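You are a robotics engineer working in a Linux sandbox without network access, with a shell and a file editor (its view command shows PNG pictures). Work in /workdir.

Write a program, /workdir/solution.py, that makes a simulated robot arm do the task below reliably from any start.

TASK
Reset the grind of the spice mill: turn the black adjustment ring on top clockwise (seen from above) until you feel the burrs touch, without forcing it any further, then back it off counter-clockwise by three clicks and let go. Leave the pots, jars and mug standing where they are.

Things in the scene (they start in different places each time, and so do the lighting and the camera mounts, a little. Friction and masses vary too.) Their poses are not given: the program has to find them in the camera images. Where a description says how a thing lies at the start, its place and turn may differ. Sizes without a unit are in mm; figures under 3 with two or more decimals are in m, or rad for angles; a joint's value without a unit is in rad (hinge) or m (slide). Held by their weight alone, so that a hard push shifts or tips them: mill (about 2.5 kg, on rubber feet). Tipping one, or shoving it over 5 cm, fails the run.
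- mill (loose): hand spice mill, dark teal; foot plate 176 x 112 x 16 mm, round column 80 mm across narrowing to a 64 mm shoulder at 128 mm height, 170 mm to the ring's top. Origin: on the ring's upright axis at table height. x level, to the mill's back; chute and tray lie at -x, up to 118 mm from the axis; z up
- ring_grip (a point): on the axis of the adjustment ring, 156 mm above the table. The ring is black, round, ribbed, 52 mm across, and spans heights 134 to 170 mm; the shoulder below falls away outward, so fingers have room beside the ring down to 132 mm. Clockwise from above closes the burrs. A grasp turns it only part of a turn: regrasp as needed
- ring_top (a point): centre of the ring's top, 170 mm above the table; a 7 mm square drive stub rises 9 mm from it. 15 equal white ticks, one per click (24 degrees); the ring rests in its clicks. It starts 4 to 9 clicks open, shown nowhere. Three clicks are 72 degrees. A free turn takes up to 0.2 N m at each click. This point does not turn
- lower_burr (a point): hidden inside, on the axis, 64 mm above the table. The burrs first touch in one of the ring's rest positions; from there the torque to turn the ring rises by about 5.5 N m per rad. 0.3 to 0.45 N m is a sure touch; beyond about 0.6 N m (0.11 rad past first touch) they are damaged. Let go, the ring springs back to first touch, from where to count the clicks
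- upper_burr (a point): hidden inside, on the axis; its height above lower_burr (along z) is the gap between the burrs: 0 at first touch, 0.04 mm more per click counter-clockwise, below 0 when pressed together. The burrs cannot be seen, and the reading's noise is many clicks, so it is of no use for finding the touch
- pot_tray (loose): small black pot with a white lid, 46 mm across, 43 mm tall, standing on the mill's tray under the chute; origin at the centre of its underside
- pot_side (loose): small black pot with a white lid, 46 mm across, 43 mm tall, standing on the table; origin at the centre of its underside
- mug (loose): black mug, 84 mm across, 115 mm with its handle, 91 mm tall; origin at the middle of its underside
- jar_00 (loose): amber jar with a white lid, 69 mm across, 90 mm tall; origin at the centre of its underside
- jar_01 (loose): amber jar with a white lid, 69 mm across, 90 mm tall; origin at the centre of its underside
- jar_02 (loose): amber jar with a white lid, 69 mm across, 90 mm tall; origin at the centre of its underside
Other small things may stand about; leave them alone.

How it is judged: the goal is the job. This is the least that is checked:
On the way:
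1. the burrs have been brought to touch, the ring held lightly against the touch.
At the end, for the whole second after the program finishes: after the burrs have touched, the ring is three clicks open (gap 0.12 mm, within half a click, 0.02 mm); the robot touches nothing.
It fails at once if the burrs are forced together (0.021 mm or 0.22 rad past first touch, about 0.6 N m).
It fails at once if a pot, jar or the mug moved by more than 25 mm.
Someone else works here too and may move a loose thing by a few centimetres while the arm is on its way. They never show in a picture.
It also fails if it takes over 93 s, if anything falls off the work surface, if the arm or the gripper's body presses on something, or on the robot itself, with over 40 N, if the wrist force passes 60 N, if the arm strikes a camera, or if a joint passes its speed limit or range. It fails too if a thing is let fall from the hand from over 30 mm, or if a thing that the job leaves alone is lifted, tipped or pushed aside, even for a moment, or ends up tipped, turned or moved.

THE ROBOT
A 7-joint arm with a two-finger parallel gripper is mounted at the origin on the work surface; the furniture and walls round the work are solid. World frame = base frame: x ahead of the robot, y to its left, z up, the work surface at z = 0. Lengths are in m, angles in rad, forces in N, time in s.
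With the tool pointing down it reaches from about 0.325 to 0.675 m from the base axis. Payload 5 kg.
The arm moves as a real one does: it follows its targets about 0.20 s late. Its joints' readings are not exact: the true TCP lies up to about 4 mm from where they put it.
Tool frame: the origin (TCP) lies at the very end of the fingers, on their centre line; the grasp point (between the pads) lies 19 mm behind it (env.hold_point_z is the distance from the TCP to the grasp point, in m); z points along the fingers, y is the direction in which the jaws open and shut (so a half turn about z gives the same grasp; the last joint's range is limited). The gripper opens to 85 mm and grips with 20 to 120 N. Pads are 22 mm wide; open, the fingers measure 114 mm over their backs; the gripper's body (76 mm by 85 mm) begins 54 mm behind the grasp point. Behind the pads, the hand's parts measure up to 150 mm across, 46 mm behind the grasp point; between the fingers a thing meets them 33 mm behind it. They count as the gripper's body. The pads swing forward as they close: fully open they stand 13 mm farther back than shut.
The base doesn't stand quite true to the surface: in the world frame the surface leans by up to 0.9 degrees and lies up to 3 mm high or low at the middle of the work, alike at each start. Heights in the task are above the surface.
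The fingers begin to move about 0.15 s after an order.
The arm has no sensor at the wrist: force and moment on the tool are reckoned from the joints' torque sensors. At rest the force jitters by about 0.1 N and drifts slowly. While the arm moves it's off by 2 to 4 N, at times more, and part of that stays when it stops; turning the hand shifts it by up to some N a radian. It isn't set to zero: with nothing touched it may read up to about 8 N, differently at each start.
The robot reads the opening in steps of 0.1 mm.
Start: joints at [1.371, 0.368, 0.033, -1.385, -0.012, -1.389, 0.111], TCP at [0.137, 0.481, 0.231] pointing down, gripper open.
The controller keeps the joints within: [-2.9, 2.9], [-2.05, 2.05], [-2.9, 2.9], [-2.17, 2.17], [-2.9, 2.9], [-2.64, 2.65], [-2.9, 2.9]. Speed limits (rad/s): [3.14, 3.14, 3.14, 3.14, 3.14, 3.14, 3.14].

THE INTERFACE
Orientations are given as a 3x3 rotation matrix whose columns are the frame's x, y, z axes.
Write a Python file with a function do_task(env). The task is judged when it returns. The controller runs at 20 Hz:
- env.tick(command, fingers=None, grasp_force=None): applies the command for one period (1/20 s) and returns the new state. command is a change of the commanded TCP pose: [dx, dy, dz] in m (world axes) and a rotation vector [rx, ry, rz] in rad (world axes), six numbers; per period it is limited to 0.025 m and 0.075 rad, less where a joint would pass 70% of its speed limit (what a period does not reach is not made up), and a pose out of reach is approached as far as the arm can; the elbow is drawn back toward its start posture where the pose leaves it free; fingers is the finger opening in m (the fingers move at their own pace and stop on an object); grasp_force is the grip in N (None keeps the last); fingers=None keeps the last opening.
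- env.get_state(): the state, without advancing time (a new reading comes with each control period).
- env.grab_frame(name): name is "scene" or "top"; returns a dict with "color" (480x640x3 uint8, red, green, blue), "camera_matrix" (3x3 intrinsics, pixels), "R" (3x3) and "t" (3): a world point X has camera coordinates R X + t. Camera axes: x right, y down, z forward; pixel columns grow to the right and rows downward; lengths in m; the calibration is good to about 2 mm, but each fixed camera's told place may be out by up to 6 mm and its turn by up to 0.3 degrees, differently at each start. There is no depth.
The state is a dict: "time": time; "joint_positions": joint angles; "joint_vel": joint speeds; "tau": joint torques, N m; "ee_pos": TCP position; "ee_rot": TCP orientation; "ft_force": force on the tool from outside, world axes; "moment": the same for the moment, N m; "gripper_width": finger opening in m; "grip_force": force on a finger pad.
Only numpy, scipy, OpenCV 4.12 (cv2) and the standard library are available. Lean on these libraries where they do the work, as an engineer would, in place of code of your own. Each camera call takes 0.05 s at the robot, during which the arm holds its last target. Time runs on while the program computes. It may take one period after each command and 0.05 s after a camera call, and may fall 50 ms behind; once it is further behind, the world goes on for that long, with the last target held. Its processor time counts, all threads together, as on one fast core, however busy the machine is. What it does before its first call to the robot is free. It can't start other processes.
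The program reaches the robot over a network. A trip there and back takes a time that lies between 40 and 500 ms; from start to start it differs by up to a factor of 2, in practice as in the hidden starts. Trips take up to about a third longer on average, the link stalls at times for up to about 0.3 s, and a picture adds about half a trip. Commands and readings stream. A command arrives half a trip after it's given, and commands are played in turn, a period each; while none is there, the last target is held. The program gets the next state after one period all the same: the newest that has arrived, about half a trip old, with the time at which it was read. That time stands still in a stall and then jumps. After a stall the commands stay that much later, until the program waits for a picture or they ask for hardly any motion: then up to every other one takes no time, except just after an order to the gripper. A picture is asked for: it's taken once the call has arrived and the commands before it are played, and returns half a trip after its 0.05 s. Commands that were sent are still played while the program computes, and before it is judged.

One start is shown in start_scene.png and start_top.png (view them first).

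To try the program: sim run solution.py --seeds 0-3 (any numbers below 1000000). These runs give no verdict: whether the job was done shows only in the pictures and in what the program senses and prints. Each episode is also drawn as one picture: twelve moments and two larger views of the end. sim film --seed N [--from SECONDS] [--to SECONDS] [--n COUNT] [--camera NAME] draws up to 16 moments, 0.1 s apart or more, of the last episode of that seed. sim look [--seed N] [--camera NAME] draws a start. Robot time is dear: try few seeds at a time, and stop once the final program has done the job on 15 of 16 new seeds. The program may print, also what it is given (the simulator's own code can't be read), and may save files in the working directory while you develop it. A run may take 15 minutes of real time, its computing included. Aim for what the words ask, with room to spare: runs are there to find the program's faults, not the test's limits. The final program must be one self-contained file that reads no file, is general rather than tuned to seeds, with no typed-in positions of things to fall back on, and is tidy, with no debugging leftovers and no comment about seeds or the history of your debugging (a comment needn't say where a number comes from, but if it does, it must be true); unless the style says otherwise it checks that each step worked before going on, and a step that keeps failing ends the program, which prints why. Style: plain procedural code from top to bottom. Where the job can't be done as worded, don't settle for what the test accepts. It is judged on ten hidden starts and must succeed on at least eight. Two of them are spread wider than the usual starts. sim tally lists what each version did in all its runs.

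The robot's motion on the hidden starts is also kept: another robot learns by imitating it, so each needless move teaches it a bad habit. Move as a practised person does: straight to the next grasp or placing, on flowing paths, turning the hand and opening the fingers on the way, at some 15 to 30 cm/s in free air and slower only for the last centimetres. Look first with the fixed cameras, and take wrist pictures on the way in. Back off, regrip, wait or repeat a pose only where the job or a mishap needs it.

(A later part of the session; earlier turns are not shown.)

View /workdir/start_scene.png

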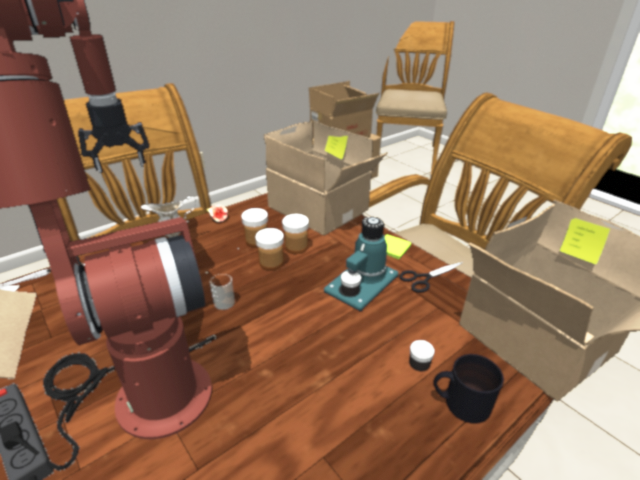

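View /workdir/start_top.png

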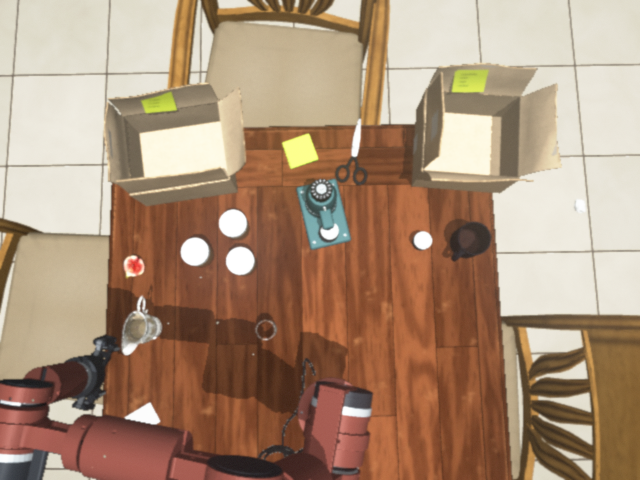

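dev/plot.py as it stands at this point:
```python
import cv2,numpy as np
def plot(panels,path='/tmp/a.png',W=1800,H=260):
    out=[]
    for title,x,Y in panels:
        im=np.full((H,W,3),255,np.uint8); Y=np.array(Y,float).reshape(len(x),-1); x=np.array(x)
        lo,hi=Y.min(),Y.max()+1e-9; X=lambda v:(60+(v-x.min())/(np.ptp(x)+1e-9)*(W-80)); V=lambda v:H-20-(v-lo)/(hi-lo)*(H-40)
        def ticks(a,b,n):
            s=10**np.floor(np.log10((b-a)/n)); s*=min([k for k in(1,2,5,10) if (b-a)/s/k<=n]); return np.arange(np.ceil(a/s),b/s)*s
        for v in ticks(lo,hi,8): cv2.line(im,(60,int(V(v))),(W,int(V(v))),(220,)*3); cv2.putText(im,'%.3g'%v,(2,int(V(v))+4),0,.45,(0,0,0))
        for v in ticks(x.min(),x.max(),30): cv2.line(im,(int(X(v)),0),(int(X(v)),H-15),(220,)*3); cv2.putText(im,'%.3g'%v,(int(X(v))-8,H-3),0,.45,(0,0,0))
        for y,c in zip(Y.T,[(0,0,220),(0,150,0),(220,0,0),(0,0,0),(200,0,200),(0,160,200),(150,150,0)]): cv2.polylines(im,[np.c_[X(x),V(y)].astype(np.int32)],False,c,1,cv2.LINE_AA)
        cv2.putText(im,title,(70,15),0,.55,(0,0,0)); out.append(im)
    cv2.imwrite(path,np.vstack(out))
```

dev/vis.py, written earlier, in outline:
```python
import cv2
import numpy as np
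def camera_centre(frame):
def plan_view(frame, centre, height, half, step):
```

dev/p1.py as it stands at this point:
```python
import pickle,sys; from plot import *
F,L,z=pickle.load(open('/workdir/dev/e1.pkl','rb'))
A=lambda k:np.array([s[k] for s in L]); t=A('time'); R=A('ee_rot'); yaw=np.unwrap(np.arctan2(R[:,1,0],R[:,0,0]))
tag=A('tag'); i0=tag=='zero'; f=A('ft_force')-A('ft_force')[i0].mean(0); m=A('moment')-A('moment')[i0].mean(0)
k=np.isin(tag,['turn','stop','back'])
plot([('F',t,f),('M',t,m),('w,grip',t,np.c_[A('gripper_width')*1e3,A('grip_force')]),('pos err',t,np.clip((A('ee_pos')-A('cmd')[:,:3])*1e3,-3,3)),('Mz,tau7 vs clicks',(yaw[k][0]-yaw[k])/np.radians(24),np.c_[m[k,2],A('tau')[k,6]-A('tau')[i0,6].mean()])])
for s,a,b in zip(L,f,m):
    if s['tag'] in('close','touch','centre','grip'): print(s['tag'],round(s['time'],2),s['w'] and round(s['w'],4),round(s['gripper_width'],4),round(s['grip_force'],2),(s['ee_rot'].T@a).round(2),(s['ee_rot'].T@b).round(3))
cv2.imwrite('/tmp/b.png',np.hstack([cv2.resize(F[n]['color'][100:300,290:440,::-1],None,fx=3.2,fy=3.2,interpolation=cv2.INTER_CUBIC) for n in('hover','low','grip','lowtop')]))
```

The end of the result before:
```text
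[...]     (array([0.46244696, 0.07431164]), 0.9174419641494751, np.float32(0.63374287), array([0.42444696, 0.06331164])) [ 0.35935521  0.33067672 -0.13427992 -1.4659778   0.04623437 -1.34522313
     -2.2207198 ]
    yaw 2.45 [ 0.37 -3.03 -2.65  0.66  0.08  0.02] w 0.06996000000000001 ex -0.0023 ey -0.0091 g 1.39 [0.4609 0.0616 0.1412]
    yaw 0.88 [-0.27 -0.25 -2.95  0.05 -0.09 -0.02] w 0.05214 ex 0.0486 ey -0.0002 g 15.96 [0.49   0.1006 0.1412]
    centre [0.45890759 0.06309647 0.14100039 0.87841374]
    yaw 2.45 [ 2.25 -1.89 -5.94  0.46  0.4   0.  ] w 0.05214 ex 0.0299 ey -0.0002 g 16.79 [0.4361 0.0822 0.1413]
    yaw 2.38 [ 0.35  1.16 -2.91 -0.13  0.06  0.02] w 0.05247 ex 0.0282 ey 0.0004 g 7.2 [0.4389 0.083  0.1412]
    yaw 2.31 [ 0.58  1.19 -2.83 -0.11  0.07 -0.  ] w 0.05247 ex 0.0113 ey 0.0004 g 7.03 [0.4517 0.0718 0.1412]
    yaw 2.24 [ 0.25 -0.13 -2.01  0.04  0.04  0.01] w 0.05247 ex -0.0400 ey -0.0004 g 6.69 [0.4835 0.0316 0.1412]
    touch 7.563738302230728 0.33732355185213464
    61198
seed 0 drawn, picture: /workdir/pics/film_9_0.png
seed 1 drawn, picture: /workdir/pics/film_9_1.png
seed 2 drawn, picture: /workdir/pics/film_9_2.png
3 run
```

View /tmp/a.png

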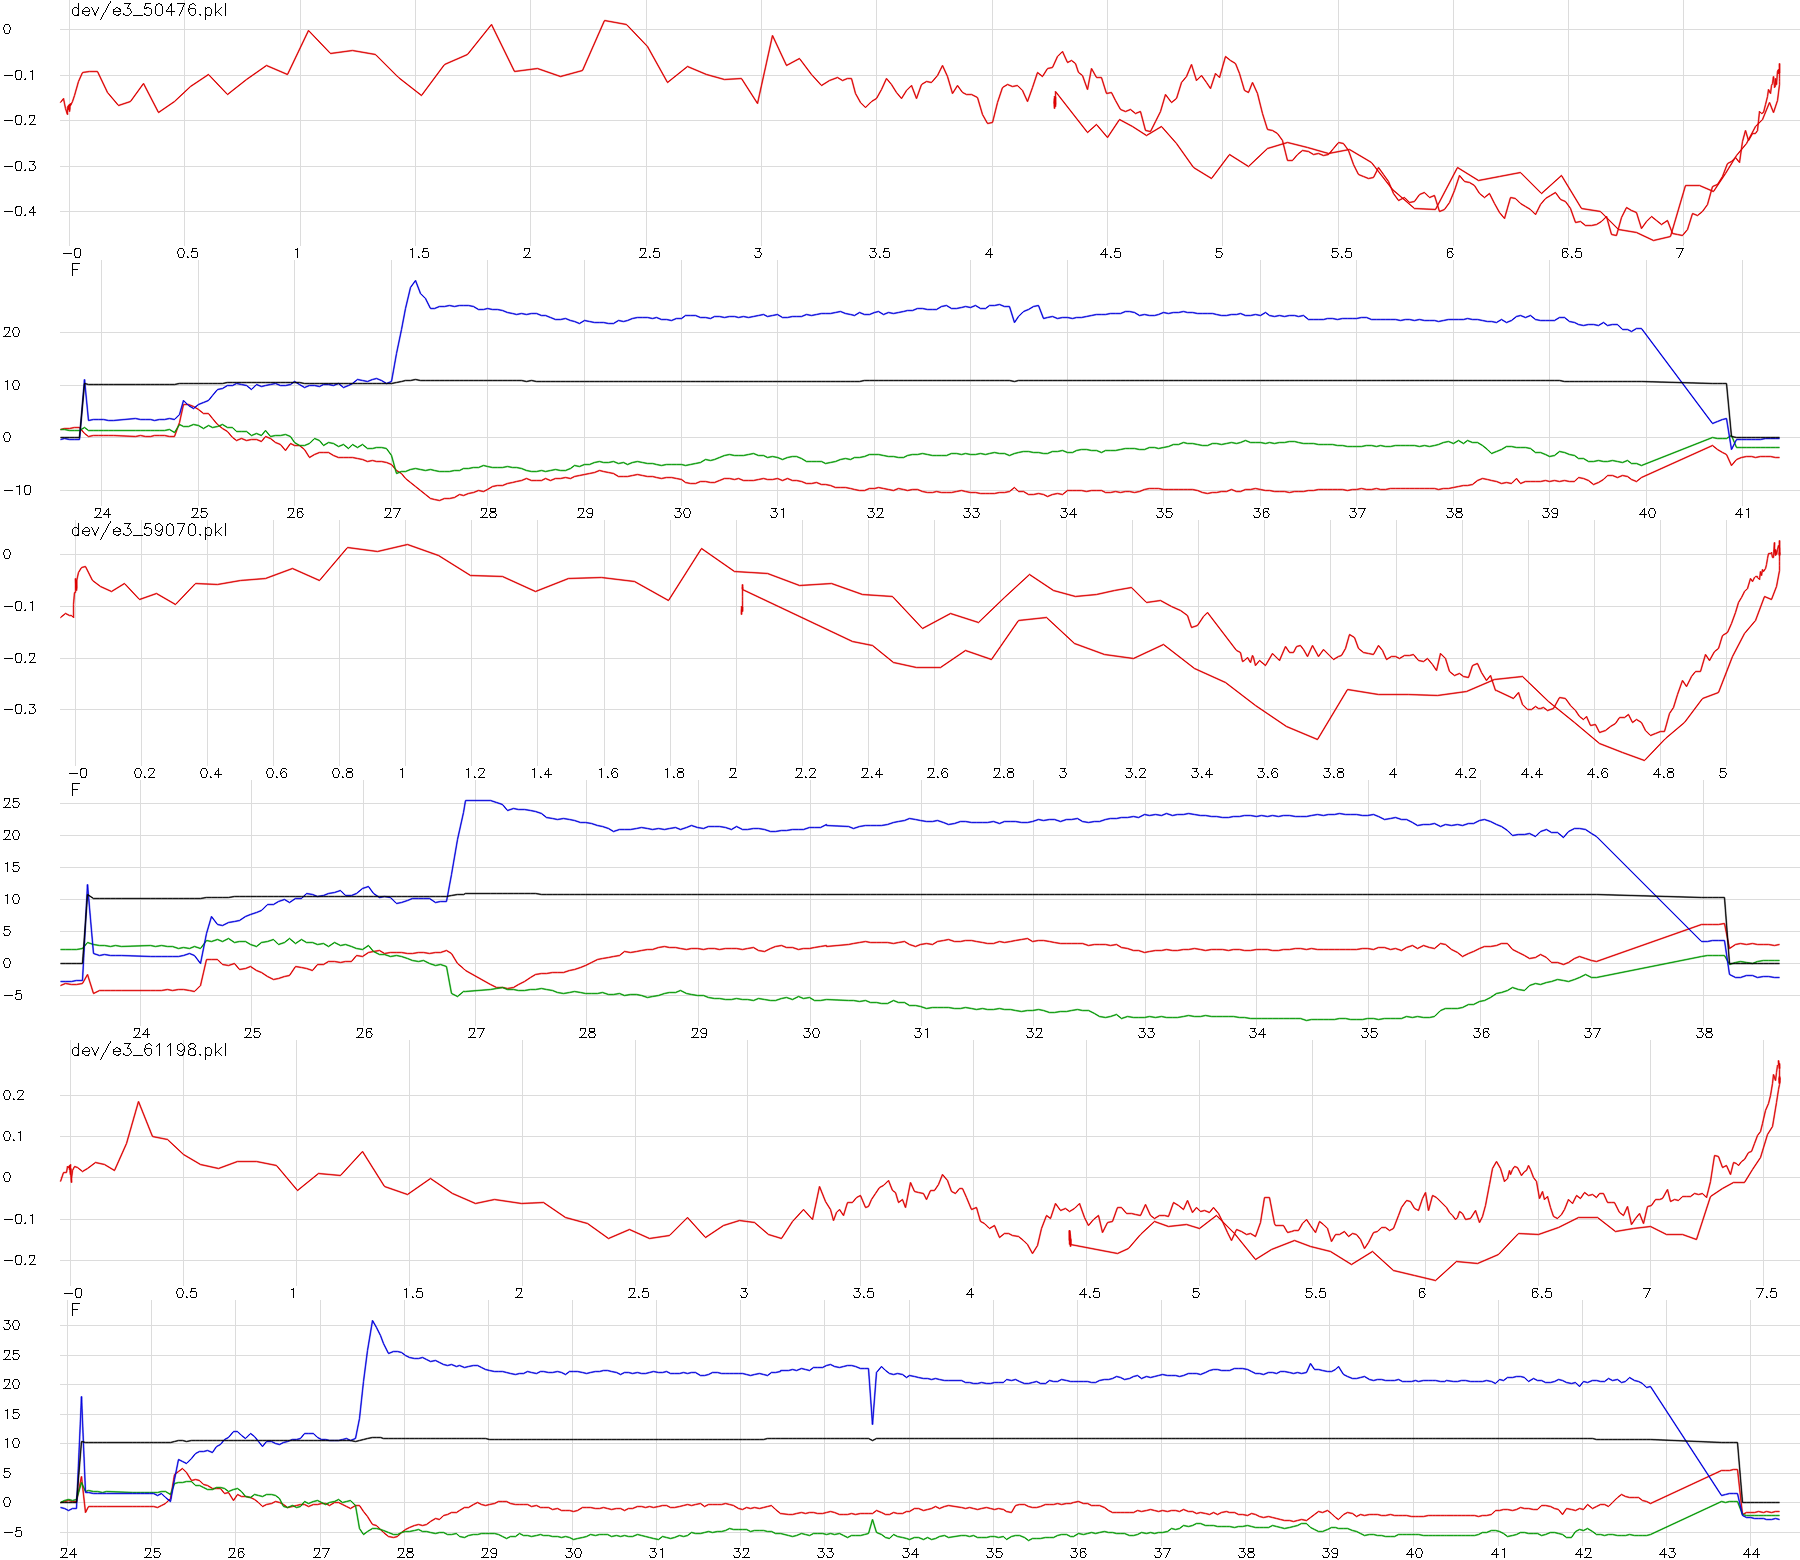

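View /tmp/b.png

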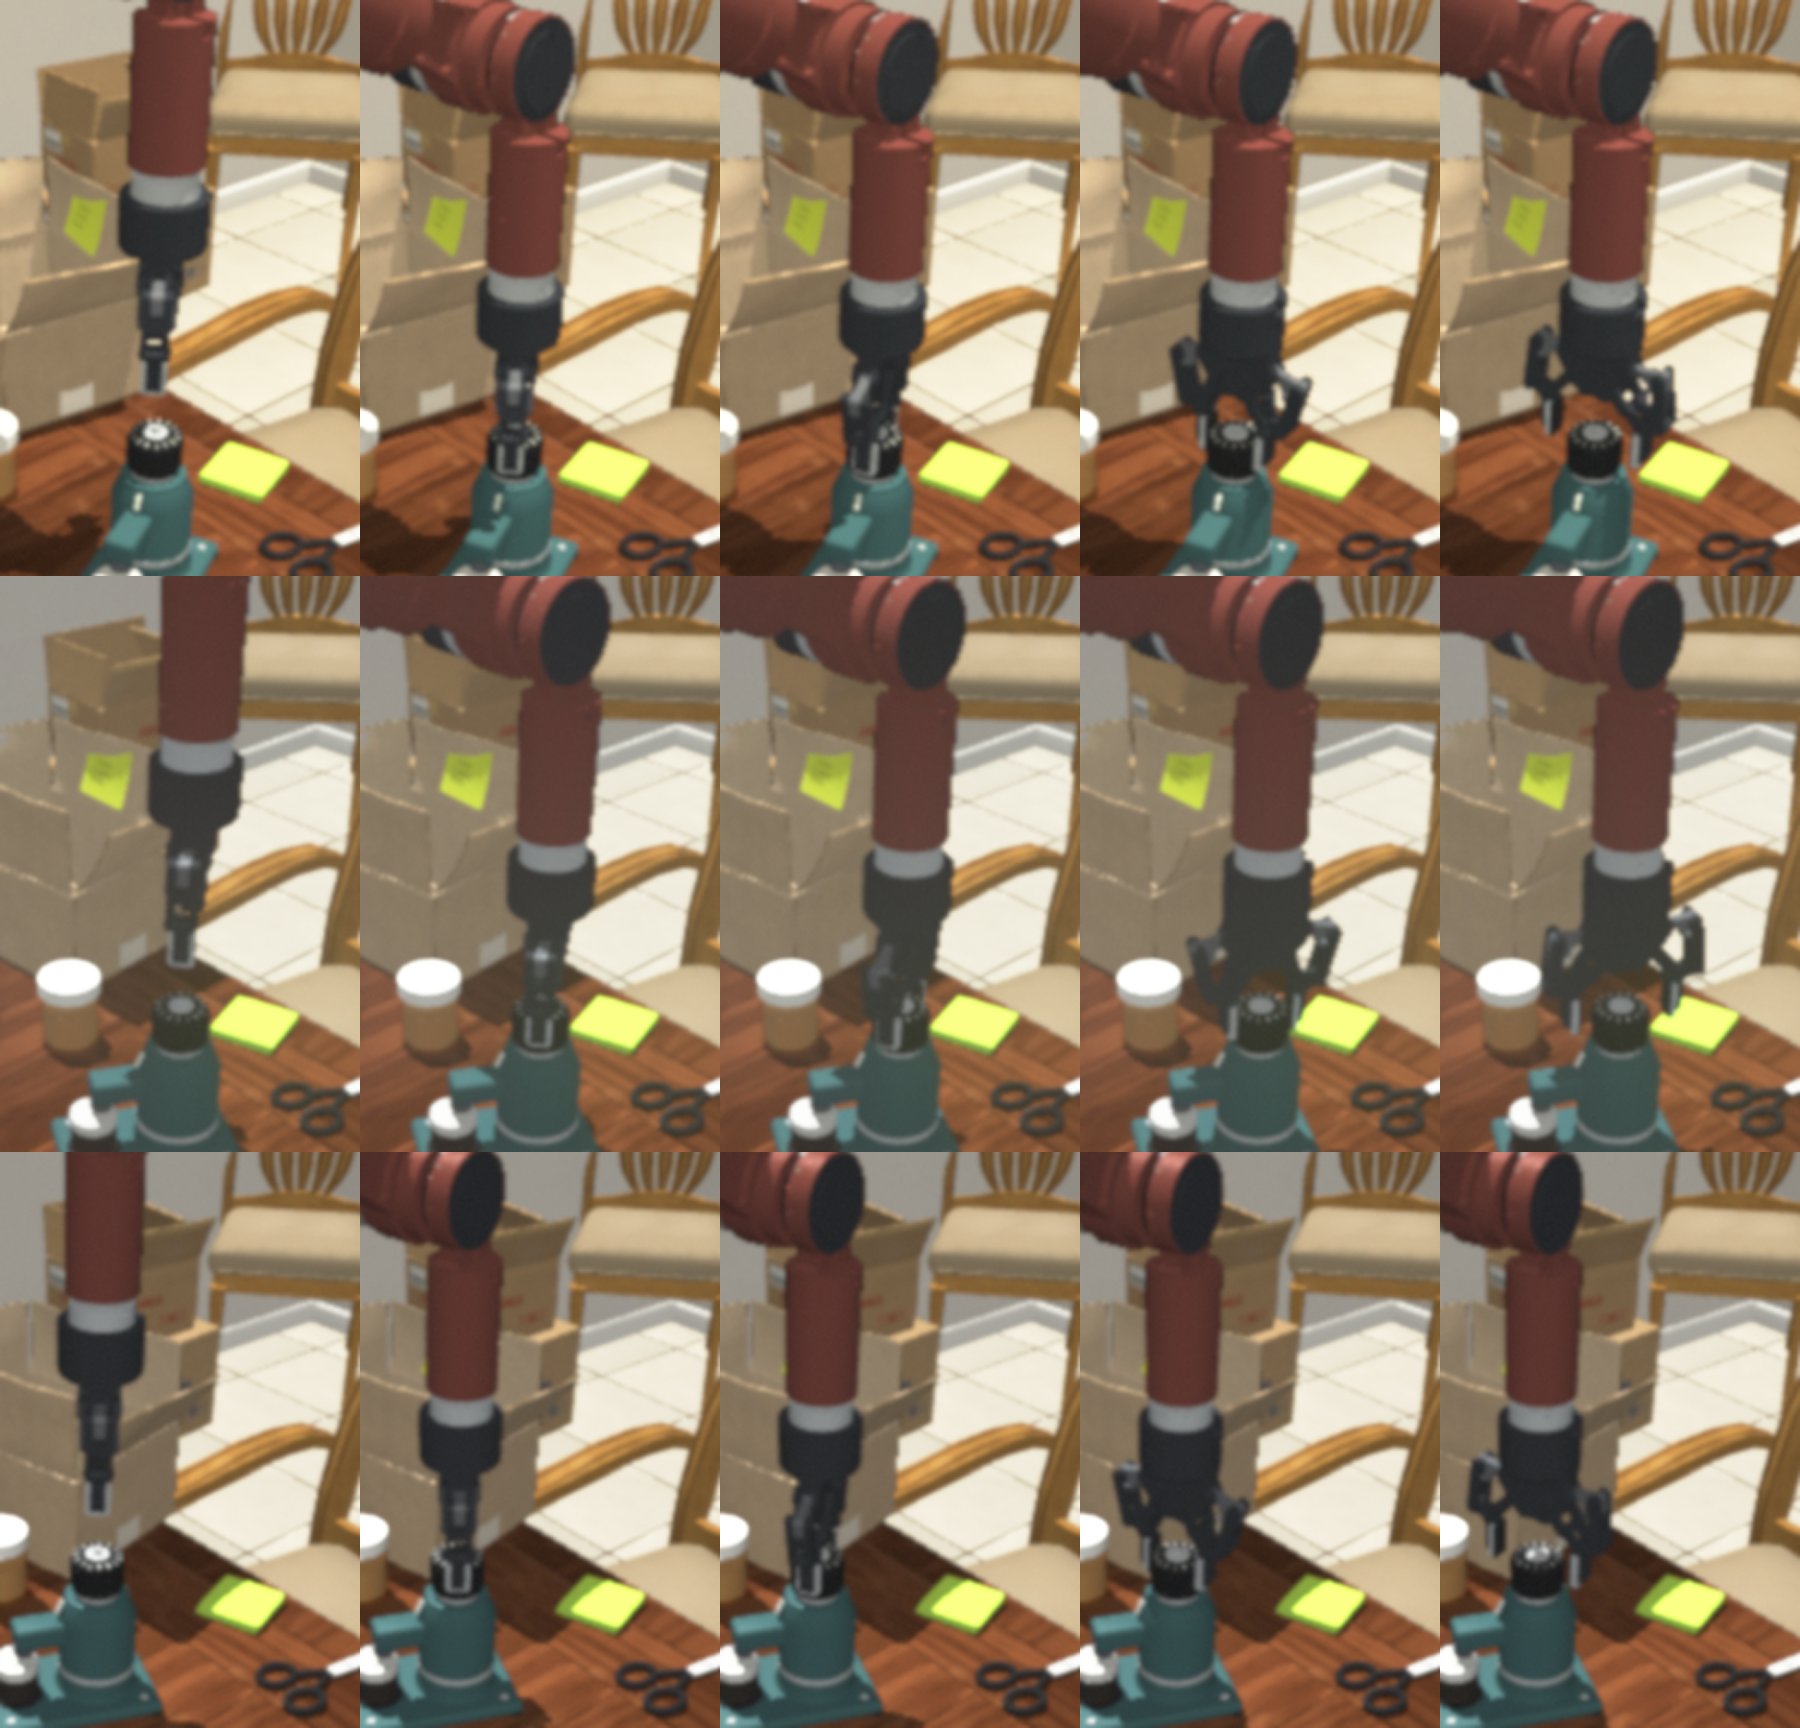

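```bash
cd /workdir; cat > dev/p4.py <<'E'
import pickle,sys,glob; from plot import *; from vis import *
P=[]
for p in sorted(glob.glob('dev/e2_*.pkl')):
    F,L,y0=pickle.load(open(p,'rb'))
    A=lambda k:np.array([s[k] for s in L]); t=A('time'); q=A('joint_positions')[:,6]; m=A('moment')[:,2]
    g=np.linspace(-1.5,2.2,400); Y=[]
    for a,b in((4.3,11.3),(11.9,15.6),(16,24)):
        k=(t>a)&(t<b); o=np.argsort(q[k]); Y.append(np.interp(g,q[k][o],m[k][o]))
    P.append((p,g,np.array(Y).T))
for p in sorted(glob.glob('dev/e3_*.pkl')):
    F,L,y0=pickle.load(open(p,'rb'))
    A=lambda k:np.array([s[k] for s in L]); t=A('time'); R=A('ee_rot'); yaw=np.unwrap(np.arctan2(R[:,1,0],R[:,0,0]));c=(y0-yaw)/np.radians(24)
    k=np.isin(A('tag'),['turn','stop','back'])&(c>c.max()-1.7)
    P.append((p,c[k],A('moment')[k,2]))
    fr=F['top']; xy=find_ring(fr)[0]
    v=plan_view(fr,xy,0.17,0.03,0.0005).mean(2); yy,xx=np.mgrid[-60:61,-60:61]*0.5; r=np.hypot(xx,yy); a=np.arctan2(yy,xx); kk=(r>18)&(r<25)
    z=((v[kk]-v[kk].mean())*np.exp(15j*a[kk])).mean()
    pv=plan_view(fr,xy,0.016,0.16,0.001); m=cv2.inRange(cv2.cvtColor(pv,cv2.COLOR_RGB2HSV),(70,25,25),(110,255,255))
    n,lab,st,_=cv2.connectedComponentsWithStats(m); rect=cv2.minAreaRect(cv2.findNonZero((lab==1+st[1:,4].argmax()).astype(np.uint8)))
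    my=rect[2] if rect[1][0]>rect[1][1] else rect[2]-90
    print(p,abs(z),rect,my,'phase',((np.degrees(np.angle(z))/15-my-180)/24+.5)%1-.5)
plot(P)
E
python3 dev/p4.py
```

View /tmp/a.png

```text
dev/e3_50476.pkl 10.133770174266443 ((131.92596435546875, 145.99603271484375), (173.57156372070312, 110.52410888671875), 25.688146591186523) 25.688146591186523 phase 0.011568000724176741
dev/e3_59070.pkl 11.079135080177377 ((132.3784637451172, 171.60501098632812), (110.94132995605469, 174.88351440429688), 61.97549819946289) -28.02450180053711 phase -0.25094195818459486
dev/e3_61198.pkl 10.25858118941926 ((130.9419708251953, 170.08535766601562), (111.5130615234375, 174.90907287597656), 66.68228912353516) -23.317710876464844 phase 0.2730109044227893
```

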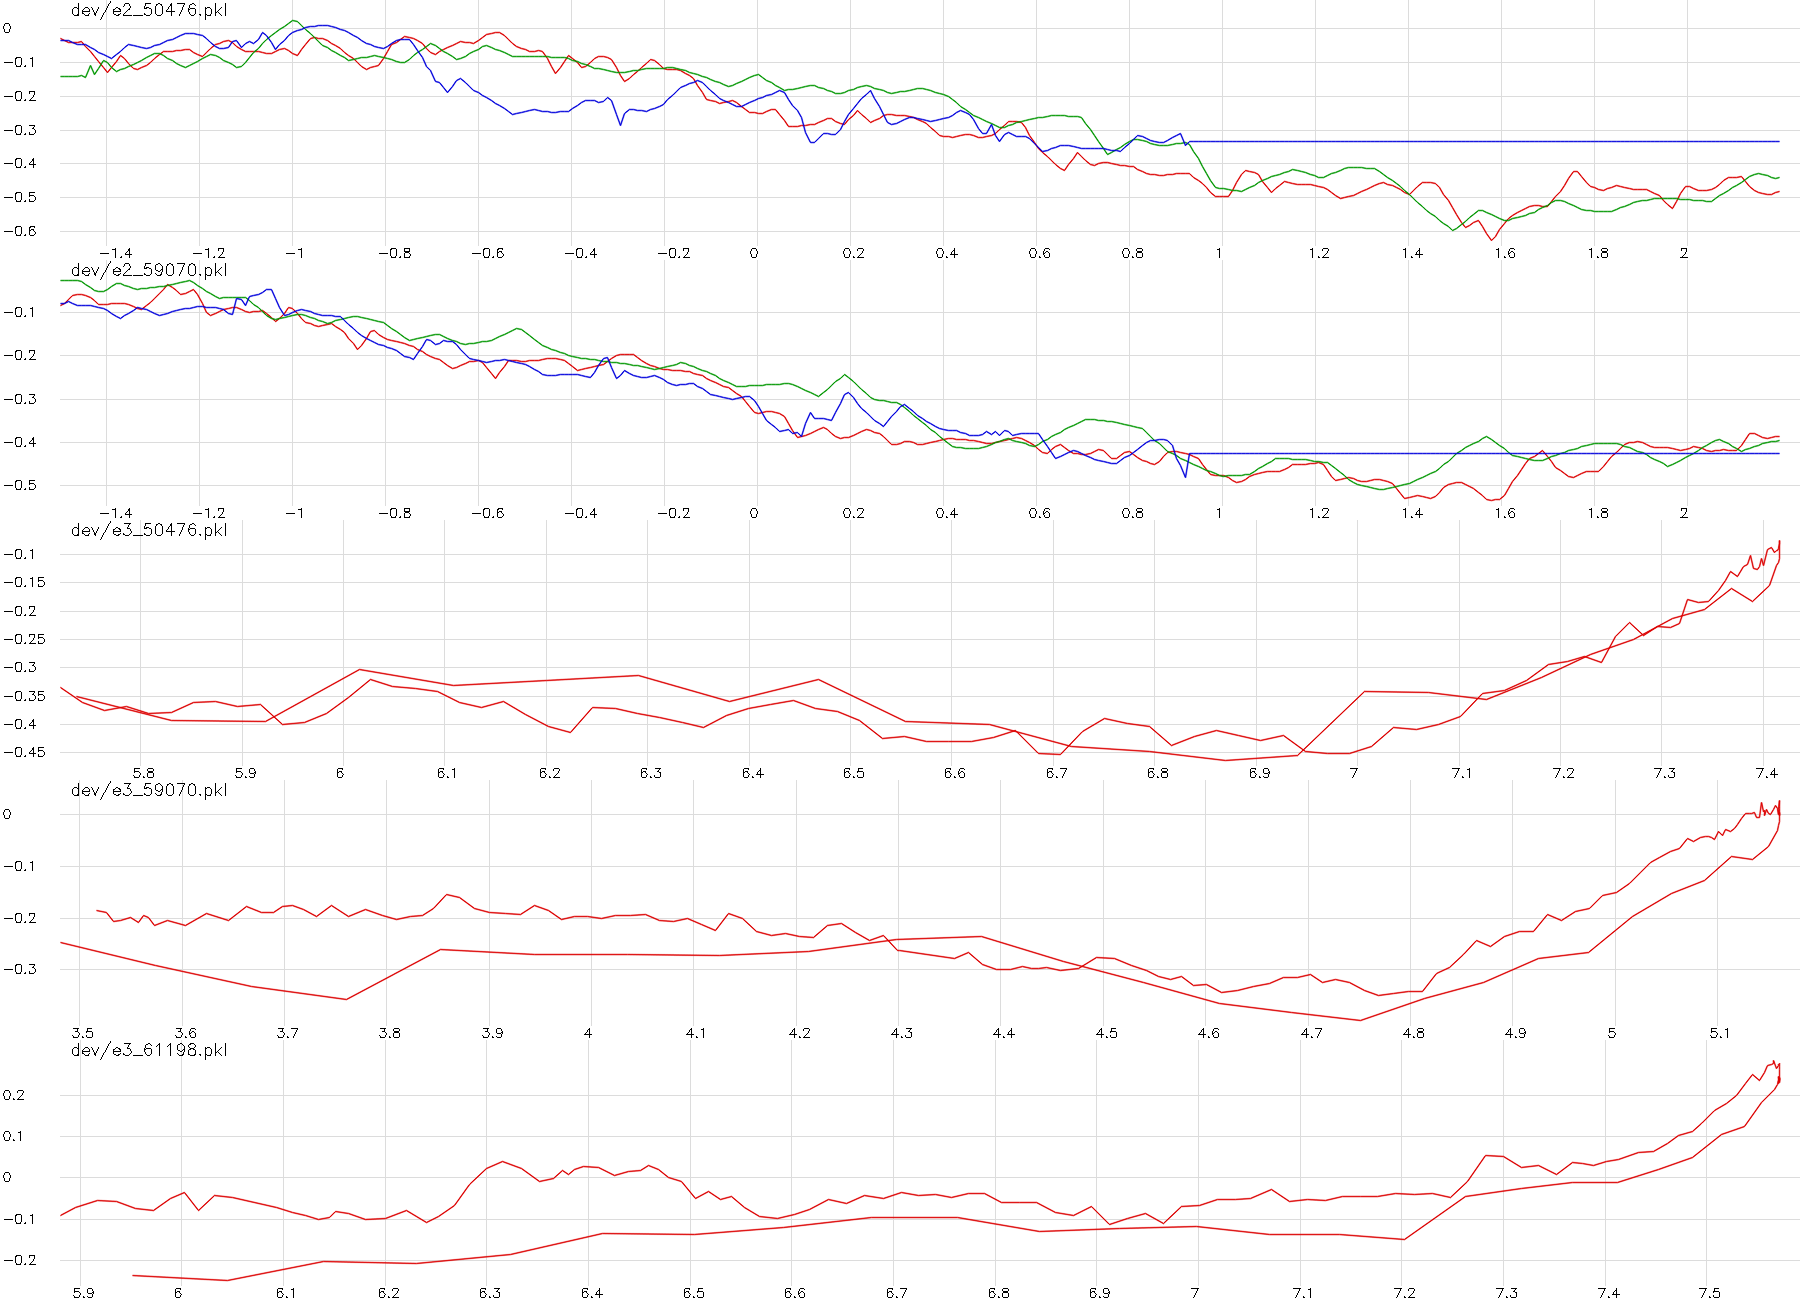

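```bash
cd /workdir; cat > dev/p5.py <<'E'
import pickle,glob; from vis import *
def front(fr,p,off=0):
    d=p-camera_centre(fr); d[2]=0; d/=np.linalg.norm(d); u=np.cross(d,[0,0,1]); st=0.0003
    pl=np.c_[u*st,[0,0,-st],p-u*0.06+[0,0,0.22]-d*off]; H=fr['R']@pl; H[:,2]+=fr['t']
    im=cv2.warpPerspective(fr['color'],fr['camera_matrix']@H,(400,600),flags=cv2.INTER_CUBIC|cv2.WARP_INVERSE_MAP)[:,:,::-1].copy()
    for h in range(50,220,10): y=int((220-h)/.3); cv2.line(im,(195,y),(205,y),(0,255,0)); cv2.putText(im,str(h),(207,y+4),0,.4,(0,255,0))
    for x in range(-50,51,10): X=int(200+x/.3); cv2.line(im,(X,270),(X,280),(0,255,0))
    return im
I=[]
for p in sorted(glob.glob('dev/e3_*.pkl')):
    F,L,_=pickle.load(open(p,'rb')); I.append(np.vstack([front(F[k],F[k]['state']['ee_pos']) for k in('hover','open')]))
F,L,_=pickle.load(open('dev/e1.pkl','rb')); c=[s for s in L if s['tag']=='zero'][0]['ee_pos']
I.append(np.vstack([front(F['hover'],c+[0,0,.064]),front(F['low'],c)]))
cv2.imwrite('/tmp/a.png',np.hstack(I))
E
python3 dev/p5.py
```

View /tmp/a.png

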